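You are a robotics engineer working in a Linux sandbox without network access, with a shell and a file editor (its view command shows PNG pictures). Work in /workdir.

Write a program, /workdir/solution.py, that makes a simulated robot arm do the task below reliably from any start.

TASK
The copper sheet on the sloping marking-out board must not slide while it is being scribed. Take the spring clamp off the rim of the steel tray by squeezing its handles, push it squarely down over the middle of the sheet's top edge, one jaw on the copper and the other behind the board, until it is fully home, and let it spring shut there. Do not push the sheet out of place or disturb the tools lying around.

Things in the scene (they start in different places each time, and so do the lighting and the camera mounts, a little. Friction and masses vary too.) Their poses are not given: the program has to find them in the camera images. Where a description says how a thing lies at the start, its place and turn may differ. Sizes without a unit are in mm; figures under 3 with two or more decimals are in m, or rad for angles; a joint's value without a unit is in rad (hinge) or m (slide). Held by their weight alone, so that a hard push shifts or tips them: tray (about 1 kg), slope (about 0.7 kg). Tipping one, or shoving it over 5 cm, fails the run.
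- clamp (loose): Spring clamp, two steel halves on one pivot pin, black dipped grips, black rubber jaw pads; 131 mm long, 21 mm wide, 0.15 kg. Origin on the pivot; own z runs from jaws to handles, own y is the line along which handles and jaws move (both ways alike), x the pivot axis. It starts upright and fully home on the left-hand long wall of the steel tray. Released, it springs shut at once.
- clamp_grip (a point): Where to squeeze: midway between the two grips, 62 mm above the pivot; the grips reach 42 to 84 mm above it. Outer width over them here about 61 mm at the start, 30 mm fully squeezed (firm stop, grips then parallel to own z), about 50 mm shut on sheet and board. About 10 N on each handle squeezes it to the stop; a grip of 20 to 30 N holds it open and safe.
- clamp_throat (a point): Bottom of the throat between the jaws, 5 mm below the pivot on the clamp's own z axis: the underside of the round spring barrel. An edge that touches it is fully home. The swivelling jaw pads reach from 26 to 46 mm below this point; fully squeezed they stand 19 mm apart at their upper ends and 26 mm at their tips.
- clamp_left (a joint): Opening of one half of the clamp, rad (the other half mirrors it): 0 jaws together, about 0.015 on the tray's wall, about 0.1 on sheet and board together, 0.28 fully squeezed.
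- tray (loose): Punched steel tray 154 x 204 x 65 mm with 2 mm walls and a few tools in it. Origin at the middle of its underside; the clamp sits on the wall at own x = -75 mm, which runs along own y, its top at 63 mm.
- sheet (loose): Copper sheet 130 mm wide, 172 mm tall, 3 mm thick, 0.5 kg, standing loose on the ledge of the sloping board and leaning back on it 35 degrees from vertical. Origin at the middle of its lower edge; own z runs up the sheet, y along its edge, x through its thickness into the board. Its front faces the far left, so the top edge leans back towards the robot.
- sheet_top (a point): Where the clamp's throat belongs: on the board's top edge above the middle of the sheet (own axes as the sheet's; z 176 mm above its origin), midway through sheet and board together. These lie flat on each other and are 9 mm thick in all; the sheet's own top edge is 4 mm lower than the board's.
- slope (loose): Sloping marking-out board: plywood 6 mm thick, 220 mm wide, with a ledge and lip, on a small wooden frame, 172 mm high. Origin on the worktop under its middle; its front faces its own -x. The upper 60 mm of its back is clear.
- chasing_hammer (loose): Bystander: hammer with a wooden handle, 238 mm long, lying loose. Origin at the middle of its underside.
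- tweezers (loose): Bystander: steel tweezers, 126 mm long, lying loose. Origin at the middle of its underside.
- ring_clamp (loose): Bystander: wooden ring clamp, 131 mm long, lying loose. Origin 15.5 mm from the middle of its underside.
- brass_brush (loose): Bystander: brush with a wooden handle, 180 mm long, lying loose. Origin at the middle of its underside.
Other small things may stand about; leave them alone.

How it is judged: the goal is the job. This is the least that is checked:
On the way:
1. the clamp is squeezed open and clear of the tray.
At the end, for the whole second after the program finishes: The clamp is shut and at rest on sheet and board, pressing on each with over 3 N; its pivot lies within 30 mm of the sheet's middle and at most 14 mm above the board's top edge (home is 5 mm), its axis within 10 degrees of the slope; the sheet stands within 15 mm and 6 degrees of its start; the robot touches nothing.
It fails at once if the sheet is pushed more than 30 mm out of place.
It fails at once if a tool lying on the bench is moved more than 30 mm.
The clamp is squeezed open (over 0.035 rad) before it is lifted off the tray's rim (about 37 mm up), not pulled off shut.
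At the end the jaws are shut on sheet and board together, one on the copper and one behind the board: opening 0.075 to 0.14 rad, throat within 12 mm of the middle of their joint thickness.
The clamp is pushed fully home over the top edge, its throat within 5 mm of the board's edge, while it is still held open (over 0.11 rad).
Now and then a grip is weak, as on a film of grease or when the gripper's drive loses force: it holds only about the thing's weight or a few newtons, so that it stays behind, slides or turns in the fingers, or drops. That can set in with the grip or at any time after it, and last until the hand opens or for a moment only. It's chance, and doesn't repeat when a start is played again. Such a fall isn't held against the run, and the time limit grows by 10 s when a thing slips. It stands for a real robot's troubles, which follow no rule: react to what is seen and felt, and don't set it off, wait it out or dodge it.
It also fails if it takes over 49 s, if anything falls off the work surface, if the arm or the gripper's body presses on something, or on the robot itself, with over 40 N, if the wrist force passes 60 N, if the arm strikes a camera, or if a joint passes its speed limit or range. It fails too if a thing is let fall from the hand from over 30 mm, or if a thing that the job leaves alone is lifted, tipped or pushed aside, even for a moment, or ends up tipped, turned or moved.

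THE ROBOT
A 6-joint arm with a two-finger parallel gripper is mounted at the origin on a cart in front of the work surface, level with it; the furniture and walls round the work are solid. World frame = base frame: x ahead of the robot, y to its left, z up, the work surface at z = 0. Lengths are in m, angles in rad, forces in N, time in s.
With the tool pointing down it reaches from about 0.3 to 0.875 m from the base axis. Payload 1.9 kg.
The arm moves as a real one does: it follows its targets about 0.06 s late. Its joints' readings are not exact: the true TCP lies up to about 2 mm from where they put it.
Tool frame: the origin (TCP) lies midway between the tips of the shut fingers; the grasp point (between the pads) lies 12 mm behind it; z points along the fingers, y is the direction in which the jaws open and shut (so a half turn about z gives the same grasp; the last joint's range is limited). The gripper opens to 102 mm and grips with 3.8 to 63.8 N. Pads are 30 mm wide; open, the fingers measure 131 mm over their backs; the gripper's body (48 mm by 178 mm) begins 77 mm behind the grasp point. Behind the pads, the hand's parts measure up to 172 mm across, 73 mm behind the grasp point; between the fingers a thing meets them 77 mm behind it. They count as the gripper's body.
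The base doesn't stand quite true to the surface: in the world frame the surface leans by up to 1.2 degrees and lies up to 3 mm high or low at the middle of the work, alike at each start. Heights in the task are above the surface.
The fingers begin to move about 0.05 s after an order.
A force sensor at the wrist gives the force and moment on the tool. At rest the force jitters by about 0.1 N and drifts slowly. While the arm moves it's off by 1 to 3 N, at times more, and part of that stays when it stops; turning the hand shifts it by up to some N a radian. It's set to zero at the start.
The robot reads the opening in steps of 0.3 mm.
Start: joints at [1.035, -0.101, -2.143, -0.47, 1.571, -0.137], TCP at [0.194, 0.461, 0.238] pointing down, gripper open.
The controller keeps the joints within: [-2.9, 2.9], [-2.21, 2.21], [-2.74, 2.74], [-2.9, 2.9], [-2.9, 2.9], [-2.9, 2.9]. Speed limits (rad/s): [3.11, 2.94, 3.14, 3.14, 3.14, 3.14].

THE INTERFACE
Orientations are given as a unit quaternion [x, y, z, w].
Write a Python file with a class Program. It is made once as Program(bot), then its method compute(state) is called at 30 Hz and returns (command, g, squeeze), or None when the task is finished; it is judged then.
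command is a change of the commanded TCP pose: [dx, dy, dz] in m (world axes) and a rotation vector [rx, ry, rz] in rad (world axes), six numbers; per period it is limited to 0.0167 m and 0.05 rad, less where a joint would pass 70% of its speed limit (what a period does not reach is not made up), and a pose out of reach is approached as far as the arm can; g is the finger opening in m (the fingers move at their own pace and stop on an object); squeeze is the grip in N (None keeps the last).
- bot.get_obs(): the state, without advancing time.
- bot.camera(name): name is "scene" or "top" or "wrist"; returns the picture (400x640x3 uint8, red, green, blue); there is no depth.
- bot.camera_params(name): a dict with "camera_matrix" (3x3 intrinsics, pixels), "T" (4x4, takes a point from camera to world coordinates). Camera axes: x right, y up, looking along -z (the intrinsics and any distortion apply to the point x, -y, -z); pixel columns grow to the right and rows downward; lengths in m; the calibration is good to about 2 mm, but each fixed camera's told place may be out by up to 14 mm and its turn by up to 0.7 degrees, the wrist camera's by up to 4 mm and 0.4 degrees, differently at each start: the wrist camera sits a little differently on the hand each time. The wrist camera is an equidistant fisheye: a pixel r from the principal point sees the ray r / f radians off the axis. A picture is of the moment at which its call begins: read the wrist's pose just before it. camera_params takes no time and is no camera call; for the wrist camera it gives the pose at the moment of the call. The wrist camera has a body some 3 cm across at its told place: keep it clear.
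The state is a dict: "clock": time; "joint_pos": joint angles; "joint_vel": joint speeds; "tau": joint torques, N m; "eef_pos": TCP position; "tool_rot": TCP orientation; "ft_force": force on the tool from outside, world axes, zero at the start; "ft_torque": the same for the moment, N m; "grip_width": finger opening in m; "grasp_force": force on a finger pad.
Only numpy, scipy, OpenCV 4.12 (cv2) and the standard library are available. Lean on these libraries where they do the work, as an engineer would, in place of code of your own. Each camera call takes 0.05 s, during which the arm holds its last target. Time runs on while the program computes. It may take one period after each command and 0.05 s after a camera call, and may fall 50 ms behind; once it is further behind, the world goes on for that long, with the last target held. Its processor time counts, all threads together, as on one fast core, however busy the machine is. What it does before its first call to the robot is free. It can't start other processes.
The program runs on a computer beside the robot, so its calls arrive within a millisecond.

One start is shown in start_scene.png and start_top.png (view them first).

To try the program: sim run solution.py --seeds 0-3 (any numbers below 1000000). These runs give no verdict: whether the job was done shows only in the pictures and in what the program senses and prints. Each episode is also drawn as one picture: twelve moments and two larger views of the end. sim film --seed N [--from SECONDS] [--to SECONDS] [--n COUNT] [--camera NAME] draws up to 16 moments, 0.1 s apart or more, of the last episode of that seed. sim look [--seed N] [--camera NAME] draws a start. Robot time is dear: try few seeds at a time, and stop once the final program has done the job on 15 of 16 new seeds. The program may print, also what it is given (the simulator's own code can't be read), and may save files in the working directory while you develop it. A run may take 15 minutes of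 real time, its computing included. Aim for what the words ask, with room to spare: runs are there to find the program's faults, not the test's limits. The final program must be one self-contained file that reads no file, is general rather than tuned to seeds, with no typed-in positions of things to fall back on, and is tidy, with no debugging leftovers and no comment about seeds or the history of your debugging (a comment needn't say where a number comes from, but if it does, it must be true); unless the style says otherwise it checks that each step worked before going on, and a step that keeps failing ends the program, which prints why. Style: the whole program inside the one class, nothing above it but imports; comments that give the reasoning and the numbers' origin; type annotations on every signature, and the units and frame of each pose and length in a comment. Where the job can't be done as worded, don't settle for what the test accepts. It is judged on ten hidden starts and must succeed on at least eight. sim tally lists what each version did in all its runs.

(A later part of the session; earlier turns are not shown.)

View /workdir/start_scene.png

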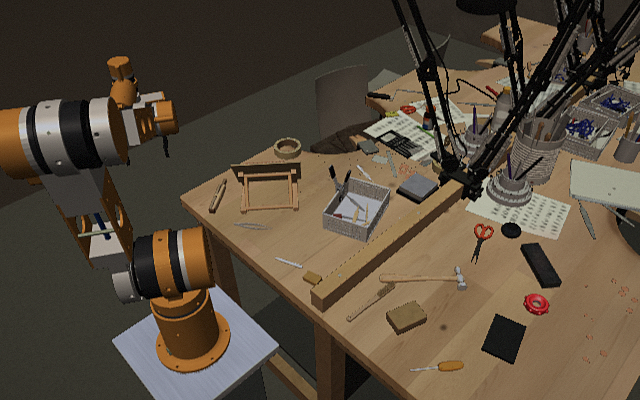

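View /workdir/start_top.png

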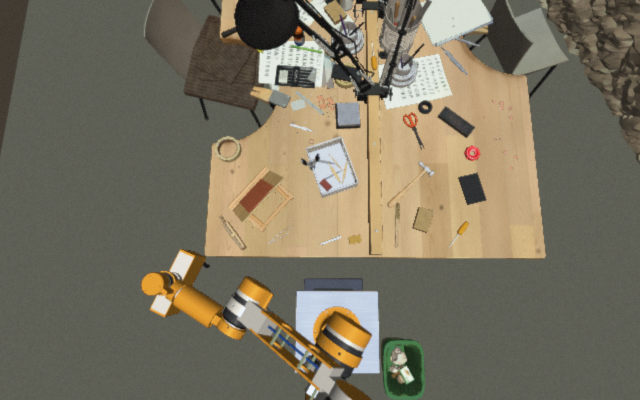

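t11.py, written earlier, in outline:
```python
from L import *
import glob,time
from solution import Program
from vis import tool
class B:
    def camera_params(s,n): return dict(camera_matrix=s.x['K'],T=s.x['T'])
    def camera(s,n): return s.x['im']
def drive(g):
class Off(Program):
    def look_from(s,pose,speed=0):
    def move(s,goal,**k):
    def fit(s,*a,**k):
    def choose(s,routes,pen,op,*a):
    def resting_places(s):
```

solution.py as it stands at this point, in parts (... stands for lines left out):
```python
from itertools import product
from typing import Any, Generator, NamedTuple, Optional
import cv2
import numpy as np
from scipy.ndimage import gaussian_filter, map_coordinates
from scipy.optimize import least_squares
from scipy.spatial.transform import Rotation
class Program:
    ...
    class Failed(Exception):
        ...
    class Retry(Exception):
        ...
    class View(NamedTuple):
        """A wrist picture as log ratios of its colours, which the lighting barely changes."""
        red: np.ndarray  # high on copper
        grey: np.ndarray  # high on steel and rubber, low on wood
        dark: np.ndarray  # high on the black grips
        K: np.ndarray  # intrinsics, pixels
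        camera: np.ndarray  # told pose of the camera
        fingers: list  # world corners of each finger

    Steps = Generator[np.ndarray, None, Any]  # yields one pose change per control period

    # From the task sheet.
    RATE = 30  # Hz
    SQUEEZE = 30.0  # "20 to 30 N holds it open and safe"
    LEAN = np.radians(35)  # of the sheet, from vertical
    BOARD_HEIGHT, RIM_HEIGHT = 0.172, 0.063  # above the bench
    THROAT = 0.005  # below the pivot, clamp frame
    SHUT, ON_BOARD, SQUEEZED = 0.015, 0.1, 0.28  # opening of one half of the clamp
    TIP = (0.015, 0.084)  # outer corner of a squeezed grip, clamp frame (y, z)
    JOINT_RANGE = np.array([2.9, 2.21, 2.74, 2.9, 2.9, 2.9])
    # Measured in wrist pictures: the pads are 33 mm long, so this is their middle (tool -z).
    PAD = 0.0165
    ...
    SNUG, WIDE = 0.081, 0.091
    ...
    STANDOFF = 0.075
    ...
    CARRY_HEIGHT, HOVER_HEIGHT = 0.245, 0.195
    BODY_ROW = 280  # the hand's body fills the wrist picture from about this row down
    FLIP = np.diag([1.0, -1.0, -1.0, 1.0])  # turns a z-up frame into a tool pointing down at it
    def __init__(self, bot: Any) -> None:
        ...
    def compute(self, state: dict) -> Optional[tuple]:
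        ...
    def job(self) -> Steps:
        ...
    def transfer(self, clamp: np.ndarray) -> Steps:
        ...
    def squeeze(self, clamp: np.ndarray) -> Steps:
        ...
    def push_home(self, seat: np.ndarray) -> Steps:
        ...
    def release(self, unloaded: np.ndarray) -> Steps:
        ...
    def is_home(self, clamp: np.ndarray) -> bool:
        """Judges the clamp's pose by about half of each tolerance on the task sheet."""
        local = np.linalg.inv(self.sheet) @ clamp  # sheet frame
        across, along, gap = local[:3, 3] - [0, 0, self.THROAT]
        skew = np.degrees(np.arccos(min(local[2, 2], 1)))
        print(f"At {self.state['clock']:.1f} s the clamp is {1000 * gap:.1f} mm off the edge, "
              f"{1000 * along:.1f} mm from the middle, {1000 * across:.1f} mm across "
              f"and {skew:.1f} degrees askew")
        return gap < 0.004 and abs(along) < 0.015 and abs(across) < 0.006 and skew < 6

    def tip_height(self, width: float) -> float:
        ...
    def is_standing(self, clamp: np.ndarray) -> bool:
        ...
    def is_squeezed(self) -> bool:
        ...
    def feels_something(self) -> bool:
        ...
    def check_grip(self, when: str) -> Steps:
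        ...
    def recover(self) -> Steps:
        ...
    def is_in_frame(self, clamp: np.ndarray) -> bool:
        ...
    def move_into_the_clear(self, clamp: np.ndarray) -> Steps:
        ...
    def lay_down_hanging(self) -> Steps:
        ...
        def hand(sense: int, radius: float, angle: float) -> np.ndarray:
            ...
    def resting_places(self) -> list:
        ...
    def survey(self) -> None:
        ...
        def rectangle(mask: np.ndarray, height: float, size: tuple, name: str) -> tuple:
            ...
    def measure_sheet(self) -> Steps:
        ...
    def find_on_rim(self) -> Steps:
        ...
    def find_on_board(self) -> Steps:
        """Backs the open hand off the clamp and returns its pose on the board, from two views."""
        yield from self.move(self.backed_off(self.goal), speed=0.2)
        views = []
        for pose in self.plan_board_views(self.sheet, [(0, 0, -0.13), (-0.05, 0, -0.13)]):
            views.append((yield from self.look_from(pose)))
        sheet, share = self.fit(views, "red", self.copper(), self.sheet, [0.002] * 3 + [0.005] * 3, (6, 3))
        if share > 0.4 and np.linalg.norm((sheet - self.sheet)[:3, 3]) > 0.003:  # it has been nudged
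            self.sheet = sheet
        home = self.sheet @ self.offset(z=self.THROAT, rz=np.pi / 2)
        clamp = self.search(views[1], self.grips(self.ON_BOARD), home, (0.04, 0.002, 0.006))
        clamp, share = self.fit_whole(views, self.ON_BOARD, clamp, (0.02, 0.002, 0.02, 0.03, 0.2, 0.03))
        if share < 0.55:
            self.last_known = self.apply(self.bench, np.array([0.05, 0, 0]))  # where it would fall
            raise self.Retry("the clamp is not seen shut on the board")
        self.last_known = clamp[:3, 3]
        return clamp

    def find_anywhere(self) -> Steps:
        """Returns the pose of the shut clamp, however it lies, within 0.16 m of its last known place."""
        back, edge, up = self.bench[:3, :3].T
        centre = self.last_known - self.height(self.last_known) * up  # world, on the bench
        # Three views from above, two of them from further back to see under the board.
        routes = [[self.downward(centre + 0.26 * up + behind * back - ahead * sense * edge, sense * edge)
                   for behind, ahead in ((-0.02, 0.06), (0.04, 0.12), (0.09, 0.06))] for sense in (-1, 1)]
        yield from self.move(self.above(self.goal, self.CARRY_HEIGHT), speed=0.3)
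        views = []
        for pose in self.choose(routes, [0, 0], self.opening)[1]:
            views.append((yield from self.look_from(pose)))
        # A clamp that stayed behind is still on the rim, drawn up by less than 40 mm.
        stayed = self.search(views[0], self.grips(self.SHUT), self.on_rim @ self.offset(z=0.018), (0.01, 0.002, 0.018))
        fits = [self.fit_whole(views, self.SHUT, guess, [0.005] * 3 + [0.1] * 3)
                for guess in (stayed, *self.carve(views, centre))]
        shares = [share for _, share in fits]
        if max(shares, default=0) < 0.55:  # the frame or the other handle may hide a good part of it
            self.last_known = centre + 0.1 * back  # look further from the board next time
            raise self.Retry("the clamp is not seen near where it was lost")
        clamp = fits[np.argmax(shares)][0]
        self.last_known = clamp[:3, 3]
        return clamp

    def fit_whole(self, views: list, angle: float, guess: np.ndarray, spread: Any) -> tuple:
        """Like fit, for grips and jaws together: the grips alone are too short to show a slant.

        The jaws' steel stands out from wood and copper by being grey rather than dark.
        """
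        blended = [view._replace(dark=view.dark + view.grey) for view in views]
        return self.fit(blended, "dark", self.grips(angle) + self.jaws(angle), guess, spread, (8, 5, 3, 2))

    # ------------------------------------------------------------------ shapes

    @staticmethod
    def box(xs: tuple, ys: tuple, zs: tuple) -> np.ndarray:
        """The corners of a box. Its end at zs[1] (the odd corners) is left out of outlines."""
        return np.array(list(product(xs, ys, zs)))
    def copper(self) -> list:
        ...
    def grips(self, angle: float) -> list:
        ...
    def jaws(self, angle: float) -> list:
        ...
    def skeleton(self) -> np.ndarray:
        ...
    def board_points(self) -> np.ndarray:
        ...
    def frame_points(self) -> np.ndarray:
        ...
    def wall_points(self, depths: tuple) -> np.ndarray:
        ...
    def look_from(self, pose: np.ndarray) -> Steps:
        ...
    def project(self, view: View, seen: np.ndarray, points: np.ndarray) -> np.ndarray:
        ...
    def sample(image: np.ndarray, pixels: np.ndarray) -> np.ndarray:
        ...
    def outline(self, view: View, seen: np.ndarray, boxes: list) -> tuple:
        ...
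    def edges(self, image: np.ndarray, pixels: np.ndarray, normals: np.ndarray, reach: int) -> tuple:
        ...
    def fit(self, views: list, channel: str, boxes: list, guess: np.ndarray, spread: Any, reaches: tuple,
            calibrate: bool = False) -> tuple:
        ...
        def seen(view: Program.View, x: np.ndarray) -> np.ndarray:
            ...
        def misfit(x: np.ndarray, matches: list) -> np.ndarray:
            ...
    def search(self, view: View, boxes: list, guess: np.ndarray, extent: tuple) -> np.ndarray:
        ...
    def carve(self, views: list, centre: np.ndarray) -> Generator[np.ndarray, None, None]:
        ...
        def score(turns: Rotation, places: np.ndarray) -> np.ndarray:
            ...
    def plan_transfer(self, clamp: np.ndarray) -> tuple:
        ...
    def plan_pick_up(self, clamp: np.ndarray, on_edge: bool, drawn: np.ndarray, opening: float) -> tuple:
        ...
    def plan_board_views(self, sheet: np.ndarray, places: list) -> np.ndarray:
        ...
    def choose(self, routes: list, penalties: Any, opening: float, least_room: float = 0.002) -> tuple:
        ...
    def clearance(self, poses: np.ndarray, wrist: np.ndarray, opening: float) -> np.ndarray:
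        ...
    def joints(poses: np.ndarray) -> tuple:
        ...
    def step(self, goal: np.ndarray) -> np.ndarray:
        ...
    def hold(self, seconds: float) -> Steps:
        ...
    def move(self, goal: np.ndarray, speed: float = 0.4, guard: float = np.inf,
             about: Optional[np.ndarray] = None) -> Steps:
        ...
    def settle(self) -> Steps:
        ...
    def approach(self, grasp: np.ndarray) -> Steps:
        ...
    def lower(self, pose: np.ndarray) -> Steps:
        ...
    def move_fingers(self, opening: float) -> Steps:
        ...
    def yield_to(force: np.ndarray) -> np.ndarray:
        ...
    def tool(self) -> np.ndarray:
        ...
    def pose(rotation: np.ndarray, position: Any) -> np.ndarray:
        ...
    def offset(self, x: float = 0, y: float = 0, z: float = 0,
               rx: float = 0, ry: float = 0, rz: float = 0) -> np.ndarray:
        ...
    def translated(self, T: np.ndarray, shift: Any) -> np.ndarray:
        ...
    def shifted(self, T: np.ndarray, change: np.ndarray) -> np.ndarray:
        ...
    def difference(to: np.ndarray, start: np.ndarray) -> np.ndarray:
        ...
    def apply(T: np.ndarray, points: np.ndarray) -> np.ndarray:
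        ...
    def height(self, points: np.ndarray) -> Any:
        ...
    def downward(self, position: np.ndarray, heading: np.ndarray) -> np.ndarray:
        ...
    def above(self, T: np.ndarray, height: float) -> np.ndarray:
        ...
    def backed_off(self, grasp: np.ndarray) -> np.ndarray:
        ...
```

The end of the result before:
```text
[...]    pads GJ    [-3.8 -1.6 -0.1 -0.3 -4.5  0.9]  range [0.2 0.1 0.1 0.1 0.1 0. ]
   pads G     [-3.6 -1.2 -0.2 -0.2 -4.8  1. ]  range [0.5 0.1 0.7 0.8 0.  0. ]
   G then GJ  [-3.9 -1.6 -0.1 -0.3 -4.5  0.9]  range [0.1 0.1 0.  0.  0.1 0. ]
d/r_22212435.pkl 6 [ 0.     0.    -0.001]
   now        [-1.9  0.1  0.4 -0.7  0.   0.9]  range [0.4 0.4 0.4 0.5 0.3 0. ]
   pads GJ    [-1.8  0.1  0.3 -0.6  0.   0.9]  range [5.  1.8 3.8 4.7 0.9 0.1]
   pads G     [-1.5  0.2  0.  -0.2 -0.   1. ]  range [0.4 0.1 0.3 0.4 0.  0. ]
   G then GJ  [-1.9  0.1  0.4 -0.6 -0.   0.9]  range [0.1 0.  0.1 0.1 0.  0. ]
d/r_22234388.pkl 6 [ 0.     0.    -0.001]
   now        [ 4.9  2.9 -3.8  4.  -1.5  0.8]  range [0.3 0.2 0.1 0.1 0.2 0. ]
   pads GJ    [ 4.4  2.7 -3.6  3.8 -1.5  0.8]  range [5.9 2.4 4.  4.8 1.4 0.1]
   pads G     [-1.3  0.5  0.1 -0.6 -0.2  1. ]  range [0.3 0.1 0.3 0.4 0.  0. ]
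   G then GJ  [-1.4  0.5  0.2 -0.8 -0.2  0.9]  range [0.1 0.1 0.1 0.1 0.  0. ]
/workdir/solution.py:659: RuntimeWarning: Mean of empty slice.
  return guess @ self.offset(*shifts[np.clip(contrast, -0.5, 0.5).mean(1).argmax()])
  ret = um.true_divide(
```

```bash
cd /workdir && python3 - <<'E'
s=open('solution.py').read()
for a,b in [
('''        fingers: list  # world corners of each finger

''','''        fingers: list  # world corners of each finger

        @property
        def drab(self) -> np.ndarray:
            """High on the whole clamp, whose steel differs from wood and copper by being grey, not dark."""
            return self.dark + self.grey

'''),
('''        clamp = self.search(views[1], self.grips(self.ON_BOARD), home, (0.04, 0.002, 0.006))
        clamp, share = self.fit_whole(views, self.ON_BOARD, clamp, (0.02, 0.002, 0.02, 0.03, 0.2, 0.03))
        if share < 0.55:
''','''        grips = self.grips(self.ON_BOARD)  # from here the handles hide the jaws
        clamp = self.search(views[1], grips, home, (0.04, 0.002, 0.006))
        clamp, share = self.fit(views, "drab", grips, clamp, (0.02, 0.002, 0.02, 0.03, 0.2, 0.03), (8, 5, 3, 2))
        if share < 0.7:
'''),
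('''        fits = [self.fit_whole(views, self.SHUT, guess, [0.005] * 3 + [0.1] * 3)
''','''        whole = self.grips(self.SHUT) + self.jaws(self.SHUT)  # the grips alone are too short to show its slant
        fits = [self.fit(views, "drab", whole, guess, [0.005] * 3 + [0.1] * 3, (8, 5, 3, 2))
'''),
('''    def fit_whole(self, views: list, angle: float, guess: np.ndarray, spread: Any) -> tuple:
        """Like fit, for grips and jaws together: the grips alone are too short to show a slant.

        The jaws' steel stands out from wood and copper by being grey rather than dark.
        """
        blended = [view._replace(dark=view.dark + view.grey) for view in views]
        return self.fit(blended, "dark", self.grips(angle) + self.jaws(angle), guess, spread, (8, 5, 3, 2))

''',''),
]:
    assert a in s,a; s=s.replace(a,b)
open('solution.py','w').write(s)
E
cat > t21.py <<'E'
from t11 import *
import pickle
cases=pickle.load(open('cases.pkl','rb'))
P=Program(None);G=P.grips(.1);rng=np.random.default_rng(0)
for c in cases:
    if c['f'] in fs[:7] and c['k']!=11: continue
    P.sheet,P.mount=c['sheet'],c['mount'];V=[P.View(*v) for v in c['V']]
    g=P.search(V[1],G,P.sheet@P.offset(z=.005,rz=np.pi/2),(0.04,0.002,0.006));R=[]
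    for t in range(16):
        gg=g@P.offset(*(rng.uniform(-1,1,3)*[.003,.002,.006]*(t>0)+[0,0,.003*(t>0)]))
        C,s=P.fit(V,'drab',G,gg,(0.02, 0.002, 0.02, 0.03, 0.2, 0.03), (8, 5, 3, 2));l=np.linalg.inv(P.sheet)@C
        R.append([l[2,3]*1e3-5,l[1,3]*1e3,l[0,3]*1e3,np.degrees(l[0,2]),np.degrees(l[1,2]),s])
    R=np.array(R);print(c['f'],c['k'],R[0].round(2),' range',np.ptp(R,axis=0).round(1))
E
python3 t21.py 2>/dev/null; python3 t13.py | tail -30
```

```text
d/r_21798540.pkl 11 [-4.08 -0.22  1.46 -1.39  0.75  1.  ]  range [0.2 0.1 0.1 0.1 0.  0. ]
d/r_21805845.pkl 11 [-0.96 -2.49  0.39 -2.57  0.46  1.  ]  range [0.1 0.1 0.  0.  0.1 0. ]
d/r_21811125.pkl 11 [-1.53 -1.79  1.01 -1.98  0.11  1.  ]  range [0. 0. 0. 0. 0. 0.]
d/r_21816173.pkl 11 [-3.77 -1.07  0.64 -0.7   0.94  1.  ]  range [0. 0. 0. 0. 0. 0.]
d/r_21821004.pkl 11 [-1.33 -1.79  0.07 -1.97  0.4   1.  ]  range [0.1 0.1 0.  0.  0.1 0. ]
d/r_21825908.pkl 11 [-3.17 -0.36  0.53 -1.01  0.24  1.  ]  range [0. 0. 0. 0. 0. 0.]
d/r_21830886.pkl 11 [-1.48 -1.28  0.3  -1.66  0.61  1.  ]  range [0.2 0.5 0.2 0.3 0.4 0. ]
d/r_21862060.pkl 9 [ -6. -40.   2.   0.   0.   0.]  range [11.5  5.   3.9  0.   0.   0.1]
d/r_21866355.pkl 9 [ -6.46 -22.86   5.63   1.82  -1.7    0.19]  range [27.5 31.7  7.5  5.6 26.5  0.2]
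d/r_21967145.pkl 6 [-2.84 -0.73  0.17 -0.49  0.78  1.  ]  range [0.1 0.  0.  0.  0.  0. ]
d/r_22043163.pkl 6 [26.4   0.83  0.88 -0.99 -0.3   1.  ]  range [0.  0.  0.  0.1 0.  0. ]
d/r_22043163.pkl 7 [-2.14  0.08  1.23 -1.26 -0.21  0.9 ]  range [0.  0.  0.1 0.1 0.  0. ]
d/r_22043163.pkl 8 [-1.07  0.51  0.29 -0.44 -0.22  1.  ]  range [0.  0.  0.  0.1 0.  0. ]
d/r_22048957.pkl 15 [-2.07  0.51  0.59 -0.96 -0.16  1.  ]  range [0.1 0.  0.1 0.1 0.  0. ]
d/r_22127635.pkl 9 [-3.52 -1.21 -0.26 -0.1  -4.84  1.  ]  range [0.1 0.  0.1 0.1 0.  0. ]
d/r_22212435.pkl 6 [-1.58  0.2   0.12 -0.29 -0.02  1.  ]  range [0.1 0.  0.1 0.1 0.  0. ]
d/r_22234388.pkl 6 [-1.53  0.36  0.38 -1.   -0.14  1.  ]  range [0.1 0.  0.1 0.1 0.  0. ]
 [ 0.9959 -0.0276  0.0866 -0.003 ]
 [-0.0872 -0.0206  0.996   0.0062]
 [ 0.      0.      0.      1.    ]]
   choose 8 cost 0.26 pen 0 room [0.13 0.13] q3 -2.33 q6 [0.5 0.5]
At 19.0 s the clamp is -4.1 mm off the edge, -0.2 mm from the middle, 1.5 mm across and 1.6 degrees askew
1.0 [-0.0242  0.0131]
   choose 8 cost 0.39 pen 0 room [0.13 0.13] q3 -2.47 q6 [1.3 1.4]
At 20.5 s the clamp is -1.0 mm off the edge, -2.5 mm from the middle, 0.4 mm across and 2.6 degrees askew
1.0 [-0.0449  0.008 ]
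   choose 8 cost 0.33 pen 0 room [0.13 0.13] q3 -2.55 q6 [1.5 1.6]
At 19.7 s the clamp is -1.5 mm off the edge, -1.8 mm from the middle, 1.0 mm across and 2.0 degrees askew
1.0 [-0.0346  0.0019]
   choose 8 cost 0.36 pen 0 room [0.13 0.13] q3 -2.59 q6 [0.9 1. ]
At 18.8 s the clamp is -3.8 mm off the edge, -1.1 mm from the middle, 0.6 mm across and 1.2 degrees askew
1.0 [-0.0123  0.0164]
   choose 8 cost 0.33 pen 0 room [0.13 0.13] q3 -2.41 q6 [1.2 1.3]
At 19.5 s the clamp is -1.3 mm off the edge, -1.8 mm from the middle, 0.1 mm across and 2.0 degrees askew
1.0 [-0.0344  0.007 ]
   choose 8 cost 0.31 pen 0 room [0.13 0.13] q3 -2.49 q6 [0.9 1. ]
At 19.3 s the clamp is -3.2 mm off the edge, -0.4 mm from the middle, 0.5 mm across and 1.0 degrees askew
1.0 [-0.0177  0.0042]
   choose 8 cost 0.27 pen 0 room [0.13 0.13] q3 -2.5 q6 [1.2 1.3]
At 19.2 s the clamp is -1.5 mm off the edge, -1.3 mm from the middle, 0.3 mm across and 1.8 degrees askew
1.0 [-0.0289  0.0107]
   choose 8 cost 0.32 pen 0 room [0.13 0.13] q3 -2.41 q6 [1.2 1.3]
At 18.0 s the clamp is -2.8 mm off the edge, -0.7 mm from the middle, 0.2 mm across and 0.9 degrees askew
1.0 [-0.0085  0.0136]
   choose 8 cost 0.55 pen 0.2 room [0.13 0.13] q3 -2.55 q6 [1.3 1.5]
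At 17.9 s the clamp is 1.2 mm off the edge, -3.0 mm from the middle, 1.4 mm across and 5.1 degrees askew
0.99 [-0.0229  0.0866]
```

```bash
cd /workdir && python3 - <<'E'
s=open('solution.py').read()
a='''        return gap < 0.004 and abs(along)'''
b='''        # A clamp that was felt to be home mostly reads 1 to 4 mm too deep, so the gap gets less.
        return gap < 0.003 and abs(along)'''
assert a in s; s=s.replace(a,b)
open('solution.py','w').write(s)
E
python3 -m pyflakes solution.py; awk 'length>120' solution.py; sim run solution.py --seeds 110-115
```

```text
seed 110: ran (18.75 s, 0.05 s of it while the program computed)
  peaks (forces smoothed over 0.04 s; joint_speed as a share of its limit): {'wrist_N': 5.7, 'joint_speed': 0.51}
  printed:
    At 17.4 s the clamp is -2.0 mm off the edge, 0.2 mm from the middle, 0.6 mm across and 0.7 degrees askew
seed 111: ran (18.6 s, 0.07 s of it while the program computed)
  peaks (forces smoothed over 0.04 s; joint_speed as a share of its limit): {'wrist_N': 6.74, 'joint_speed': 0.49}
  printed:
    At 17.2 s the clamp is -1.1 mm off the edge, -0.7 mm from the middle, 0.0 mm across and 1.2 degrees askew
seed 112: ran (19.79 s, 0.06 s of it while the program computed)
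  peaks (forces smoothed over 0.04 s; joint_speed as a share of its limit): {'wrist_N': 5.29, 'joint_speed': 0.49}
  printed:
    At 18.4 s the clamp is -1.6 mm off the edge, 0.4 mm from the middle, -0.3 mm across and 0.2 degrees askew
seed 113: ran (18.32 s, 0.06 s of it while the program computed)
  peaks (forces smoothed over 0.04 s; joint_speed as a share of its limit): {'wrist_N': 6.82, 'joint_speed': 0.43}
  printed:
    At 17.0 s the clamp is -0.2 mm off the edge, 0.2 mm from the middle, 0.2 mm across and 0.3 degrees askew
seed 114: ran (18.1 s)
  peaks (forces smoothed over 0.04 s; joint_speed as a share of its limit): {'wrist_N': 5.66, 'joint_speed': 0.48}
  printed:
    At 16.8 s the clamp is -2.1 mm off the edge, -0.3 mm from the middle, 0.3 mm across and 0.1 degrees askew
seed 115: ran (18.3 s)
  peaks (forces smoothed over 0.04 s; joint_speed as a share of its limit): {'wrist_N': 5.81, 'joint_speed': 0.53}
  printed:
    At 16.9 s the clamp is -2.0 mm off the edge, 0.4 mm from the middle, 0.2 mm across and 0.6 degrees askew
seed 110 drawn, picture: /workdir/pics/film_50_110.png
seed 111 drawn, picture: /workdir/pics/film_50_111.png
seed 112 drawn, picture: /workdir/pics/film_50_112.png
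seed 113 drawn, picture: /workdir/pics/film_50_113.png
seed 114 drawn, picture: /workdir/pics/film_50_114.png
seed 115 drawn, picture: /workdir/pics/film_50_115.png
6 run
```

```bash
cd /workdir && sim run solution.py --seeds 116-120
```

```text
seed 116: ran (18.68 s, 0.05 s of it while the program computed)
  peaks (forces smoothed over 0.04 s; joint_speed as a share of its limit): {'wrist_N': 6.24, 'joint_speed': 0.52}
  printed:
    At 17.3 s the clamp is -0.1 mm off the edge, 0.5 mm from the middle, 1.0 mm across and 0.9 degrees askew
seed 117: ran (20.0 s, 0.07 s of it while the program computed)
  peaks (forces smoothed over 0.04 s; joint_speed as a share of its limit): {'wrist_N': 5.18, 'joint_speed': 0.52}
  printed:
    At 18.6 s the clamp is -1.6 mm off the edge, -0.0 mm from the middle, -0.6 mm across and 0.5 degrees askew
seed 118: ran (19.3 s, 0.07 s of it while the program computed)
  peaks (forces smoothed over 0.04 s; joint_speed as a share of its limit): {'wrist_N': 5.91, 'joint_speed': 0.51}
  printed:
    At 17.9 s the clamp is -1.4 mm off the edge, 0.1 mm from the middle, 0.1 mm across and 0.7 degrees askew
seed 119: ran (19.49 s, 0.06 s of it while the program computed)
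  peaks (forces smoothed over 0.04 s; joint_speed as a share of its limit): {'wrist_N': 5.3, 'joint_speed': 0.51}
  printed:
    At 18.1 s the clamp is -1.7 mm off the edge, 0.7 mm from the middle, 0.5 mm across and 0.5 degrees askew
seed 120: ran (18.8 s)
  peaks (forces smoothed over 0.04 s; joint_speed as a share of its limit): {'wrist_N': 5.67, 'joint_speed': 0.5}
  printed:
    At 17.4 s the clamp is -0.4 mm off the edge, 0.3 mm from the middle, 0.7 mm across and 0.7 degrees askew
seed 116 drawn, picture: /workdir/pics/film_55_116.png
seed 117 drawn, picture: /workdir/pics/film_55_117.png
seed 118 drawn, picture: /workdir/pics/film_55_118.png
seed 119 drawn, picture: /workdir/pics/film_55_119.png
seed 120 drawn, picture: /workdir/pics/film_55_120.png
5 run
```

```bash
cd /workdir && sim run solution.py --seeds 121-125; sim tally | tail -5
```

```text
seed 121: ran (18.86 s, 0.06 s of it while the program computed)
  peaks (forces smoothed over 0.04 s; joint_speed as a share of its limit): {'wrist_N': 5.16, 'joint_speed': 0.52}
  printed:
    At 17.5 s the clamp is -1.0 mm off the edge, 0.6 mm from the middle, 0.7 mm across and 0.6 degrees askew
seed 122: ran (19.44 s, 0.07 s of it while the program computed)
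  peaks (forces smoothed over 0.04 s; joint_speed as a share of its limit): {'wrist_N': 5.66, 'joint_speed': 0.5}
  printed:
    At 18.1 s the clamp is -1.6 mm off the edge, -0.0 mm from the middle, 0.2 mm across and 0.7 degrees askew
seed 123: ran (19.86 s, 0.06 s of it while the program computed)
  peaks (forces smoothed over 0.04 s; joint_speed as a share of its limit): {'wrist_N': 6.67, 'joint_speed': 0.47}
  printed:
    At 18.5 s the clamp is 1.8 mm off the edge, 0.5 mm from the middle, 0.7 mm across and 0.8 degrees askew
seed 124: ran (18.77 s, 0.07 s of it while the program computed)
  peaks (forces smoothed over 0.04 s; joint_speed as a share of its limit): {'wrist_N': 5.08, 'joint_speed': 0.5}
  printed:
    At 17.4 s the clamp is -2.1 mm off the edge, 0.4 mm from the middle, 0.2 mm across and 0.4 degrees askew
seed 125: ran (20.23 s)
  peaks (forces smoothed over 0.04 s; joint_speed as a share of its limit): {'wrist_N': 5.58, 'joint_speed': 0.49}
  printed:
    At 18.9 s the clamp is -2.6 mm off the edge, 0.5 mm from the middle, -1.1 mm across and 0.4 degrees askew
seed 121 drawn, picture: /workdir/pics/film_60_121.png
seed 122 drawn, picture: /workdir/pics/film_60_122.png
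seed 123 drawn, picture: /workdir/pics/film_60_123.png
seed 124 drawn, picture: /workdir/pics/film_60_124.png
seed 125 drawn, picture: /workdir/pics/film_60_125.png
5 run
version 25, dev.py: 1 runs, on seeds 16; peak wrist force 3 N, highest fall 728 mm, largest shift of a thing to be left alone 922 mm
version 26, solution.py: 10 runs, on seeds 100-109; peak wrist force 7 N, highest fall 0 mm, largest shift of a thing to be left alone 2 mm
version 27, dev.py: 1 runs, on seeds 101; peak wrist force 6 N, highest fall 0 mm, largest shift of a thing to be left alone 1 mm
version 28, dev.py: 1 runs, on seeds 109; peak wrist force 6 N, highest fall 0 mm, largest shift of a thing to be left alone 1 mm
version 29, solution.py as it stands: 16 runs, on seeds 110-125; peak wrist force 7 N, highest fall 0 mm, largest shift of a thing to be left alone 1 mm
```

```bash
cd /workdir && python3 - <<'E'
import cv2,glob,numpy as np
t=[]
for s in range(110,126):
    a=cv2.imread(glob.glob(f'pics/film_*_{s}.png')[0])[675:]
    im=cv2.resize(a[105:275,235:405],(340,340),interpolation=cv2.INTER_CUBIC);cv2.putText(im,str(s),(5,25),0,.8,(0,255,0),2);t.append(im)
cv2.imwrite('m.png',np.vstack([np.hstack(t[i:i+4]) for i in range(0,16,4)]))
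E
```

View /workdir/m.png

View /workdir/pics/film_60_123.png

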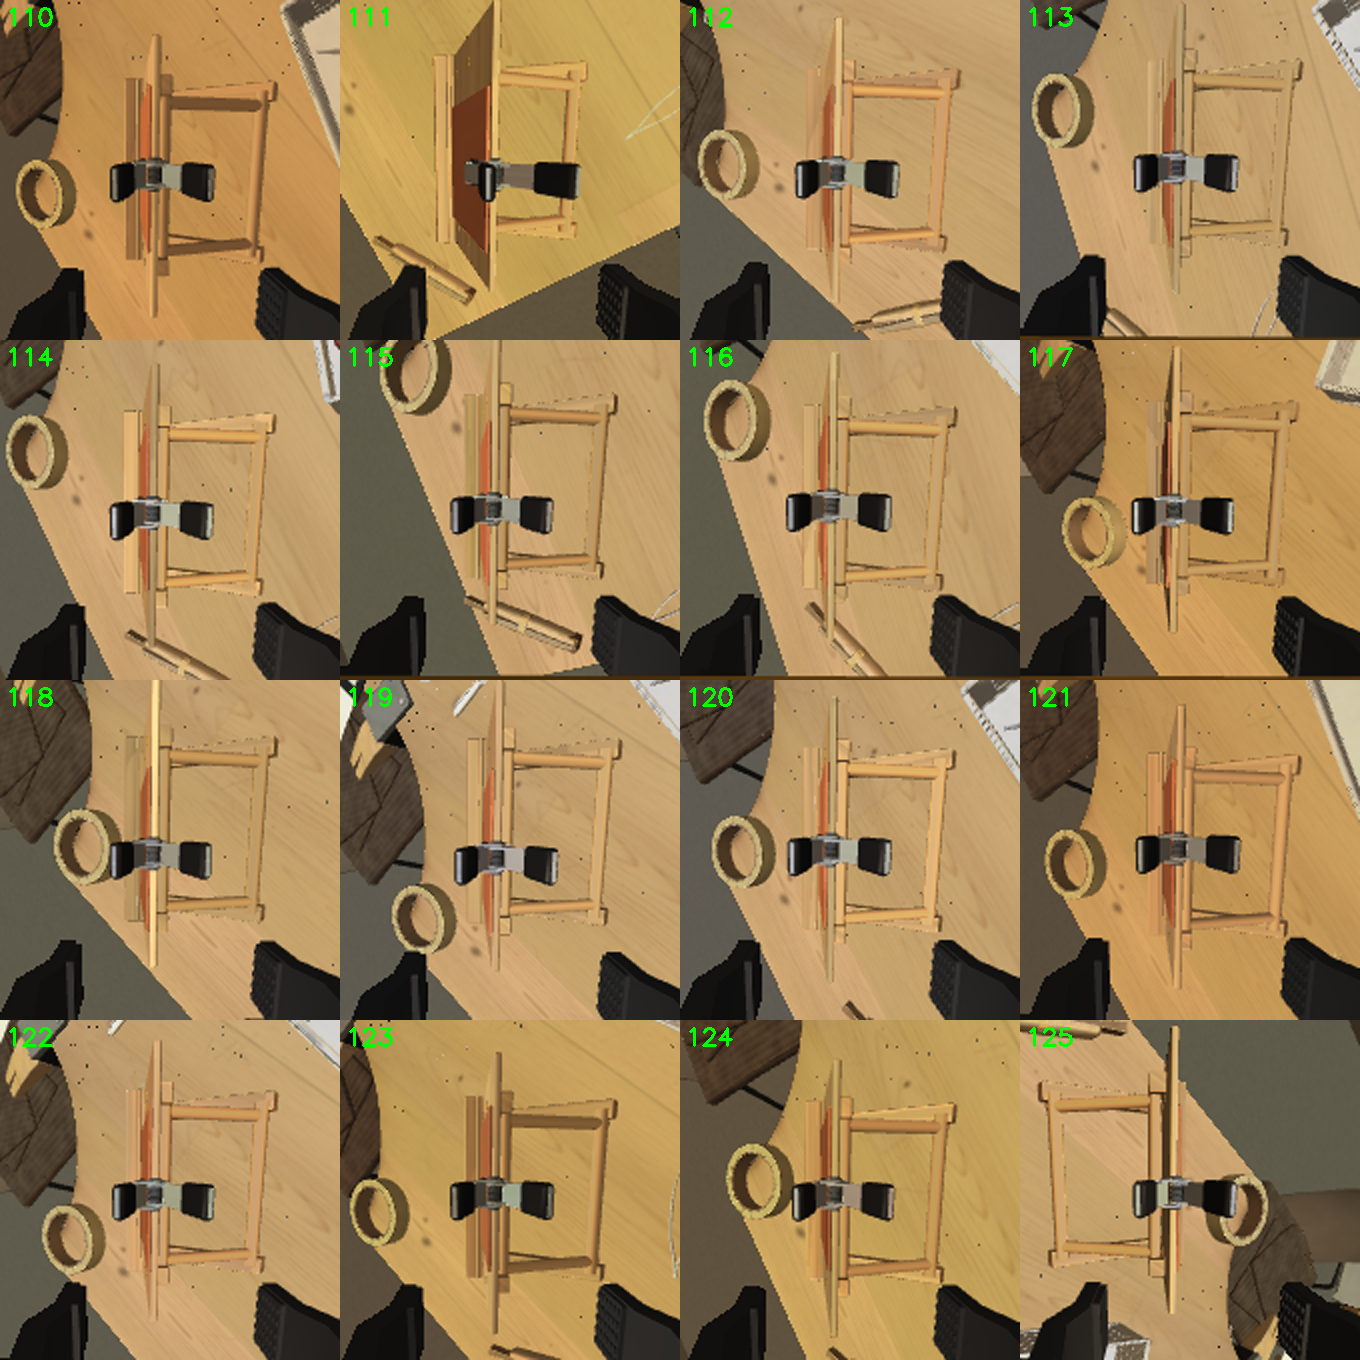

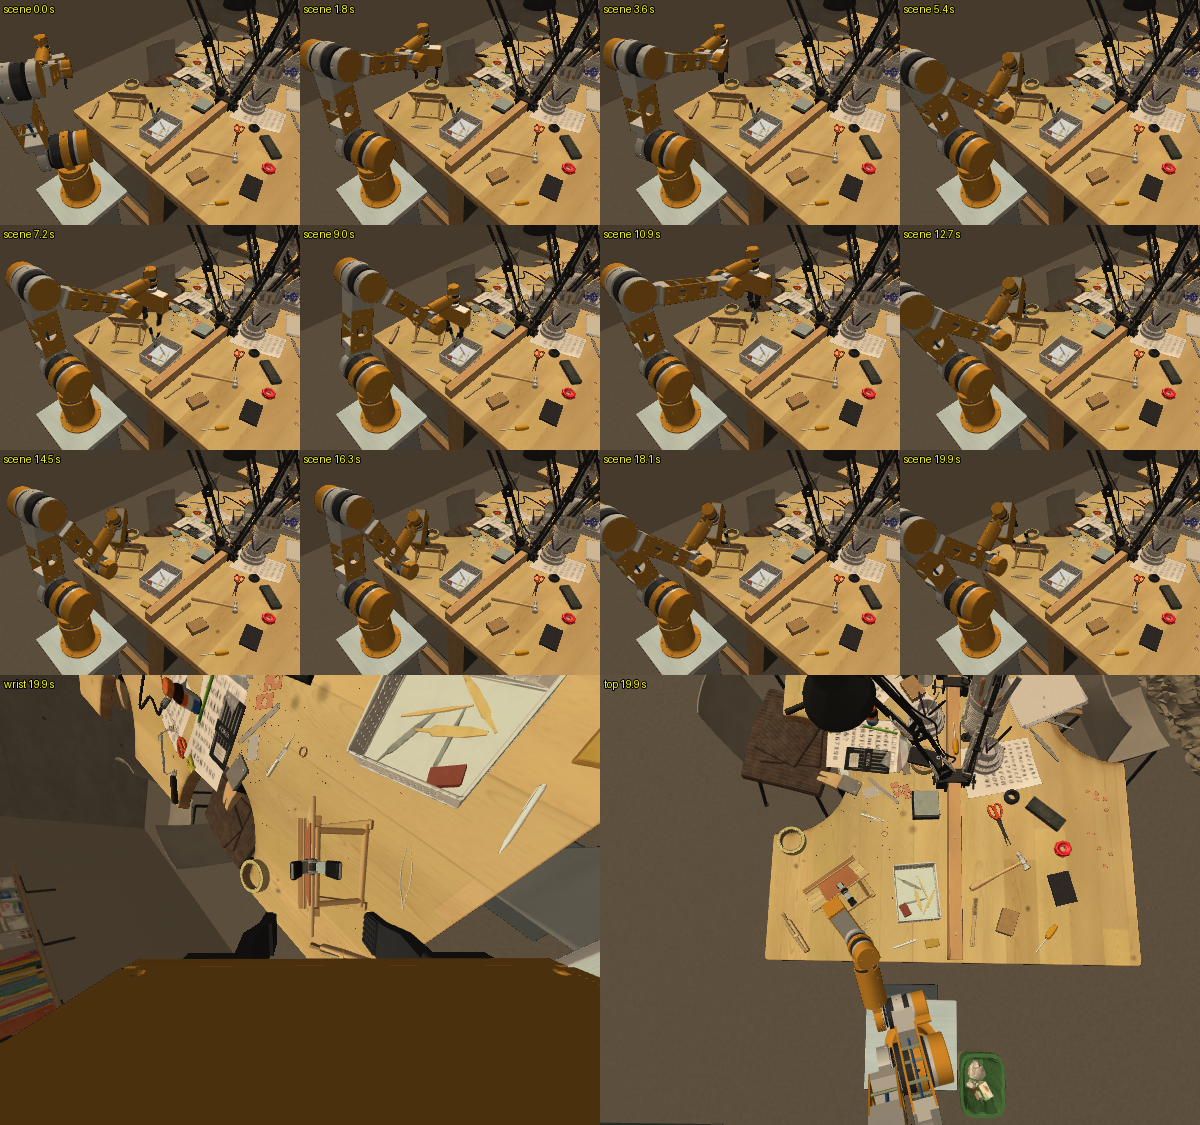

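```bash
cd /workdir && python3 - <<'E'
import ast
t=ast.parse(open('solution.py').read())
print([type(n).__name__ for n in t.body])
for n in ast.walk(t):
    if isinstance(n,ast.Lambda): print('lambda',n.lineno)
    if isinstance(n,ast.FunctionDef) and (n.returns is None or any(a.annotation is None and a.arg!='self' for a in n.args.args)): print('unannotated',n.name)
E
grep -niE "seed|debug|open\(|todo" solution.py; sim tally | tail -1
```

```text
['ImportFrom', 'ImportFrom', 'Import', 'Import', 'ImportFrom', 'ImportFrom', 'ImportFrom', 'ClassDef']
version 29, solution.py as it stands: 16 runs, on seeds 110-125; peak wrist force 7 N, highest fall 0 mm, largest shift of a thing to be left alone 1 mm
```

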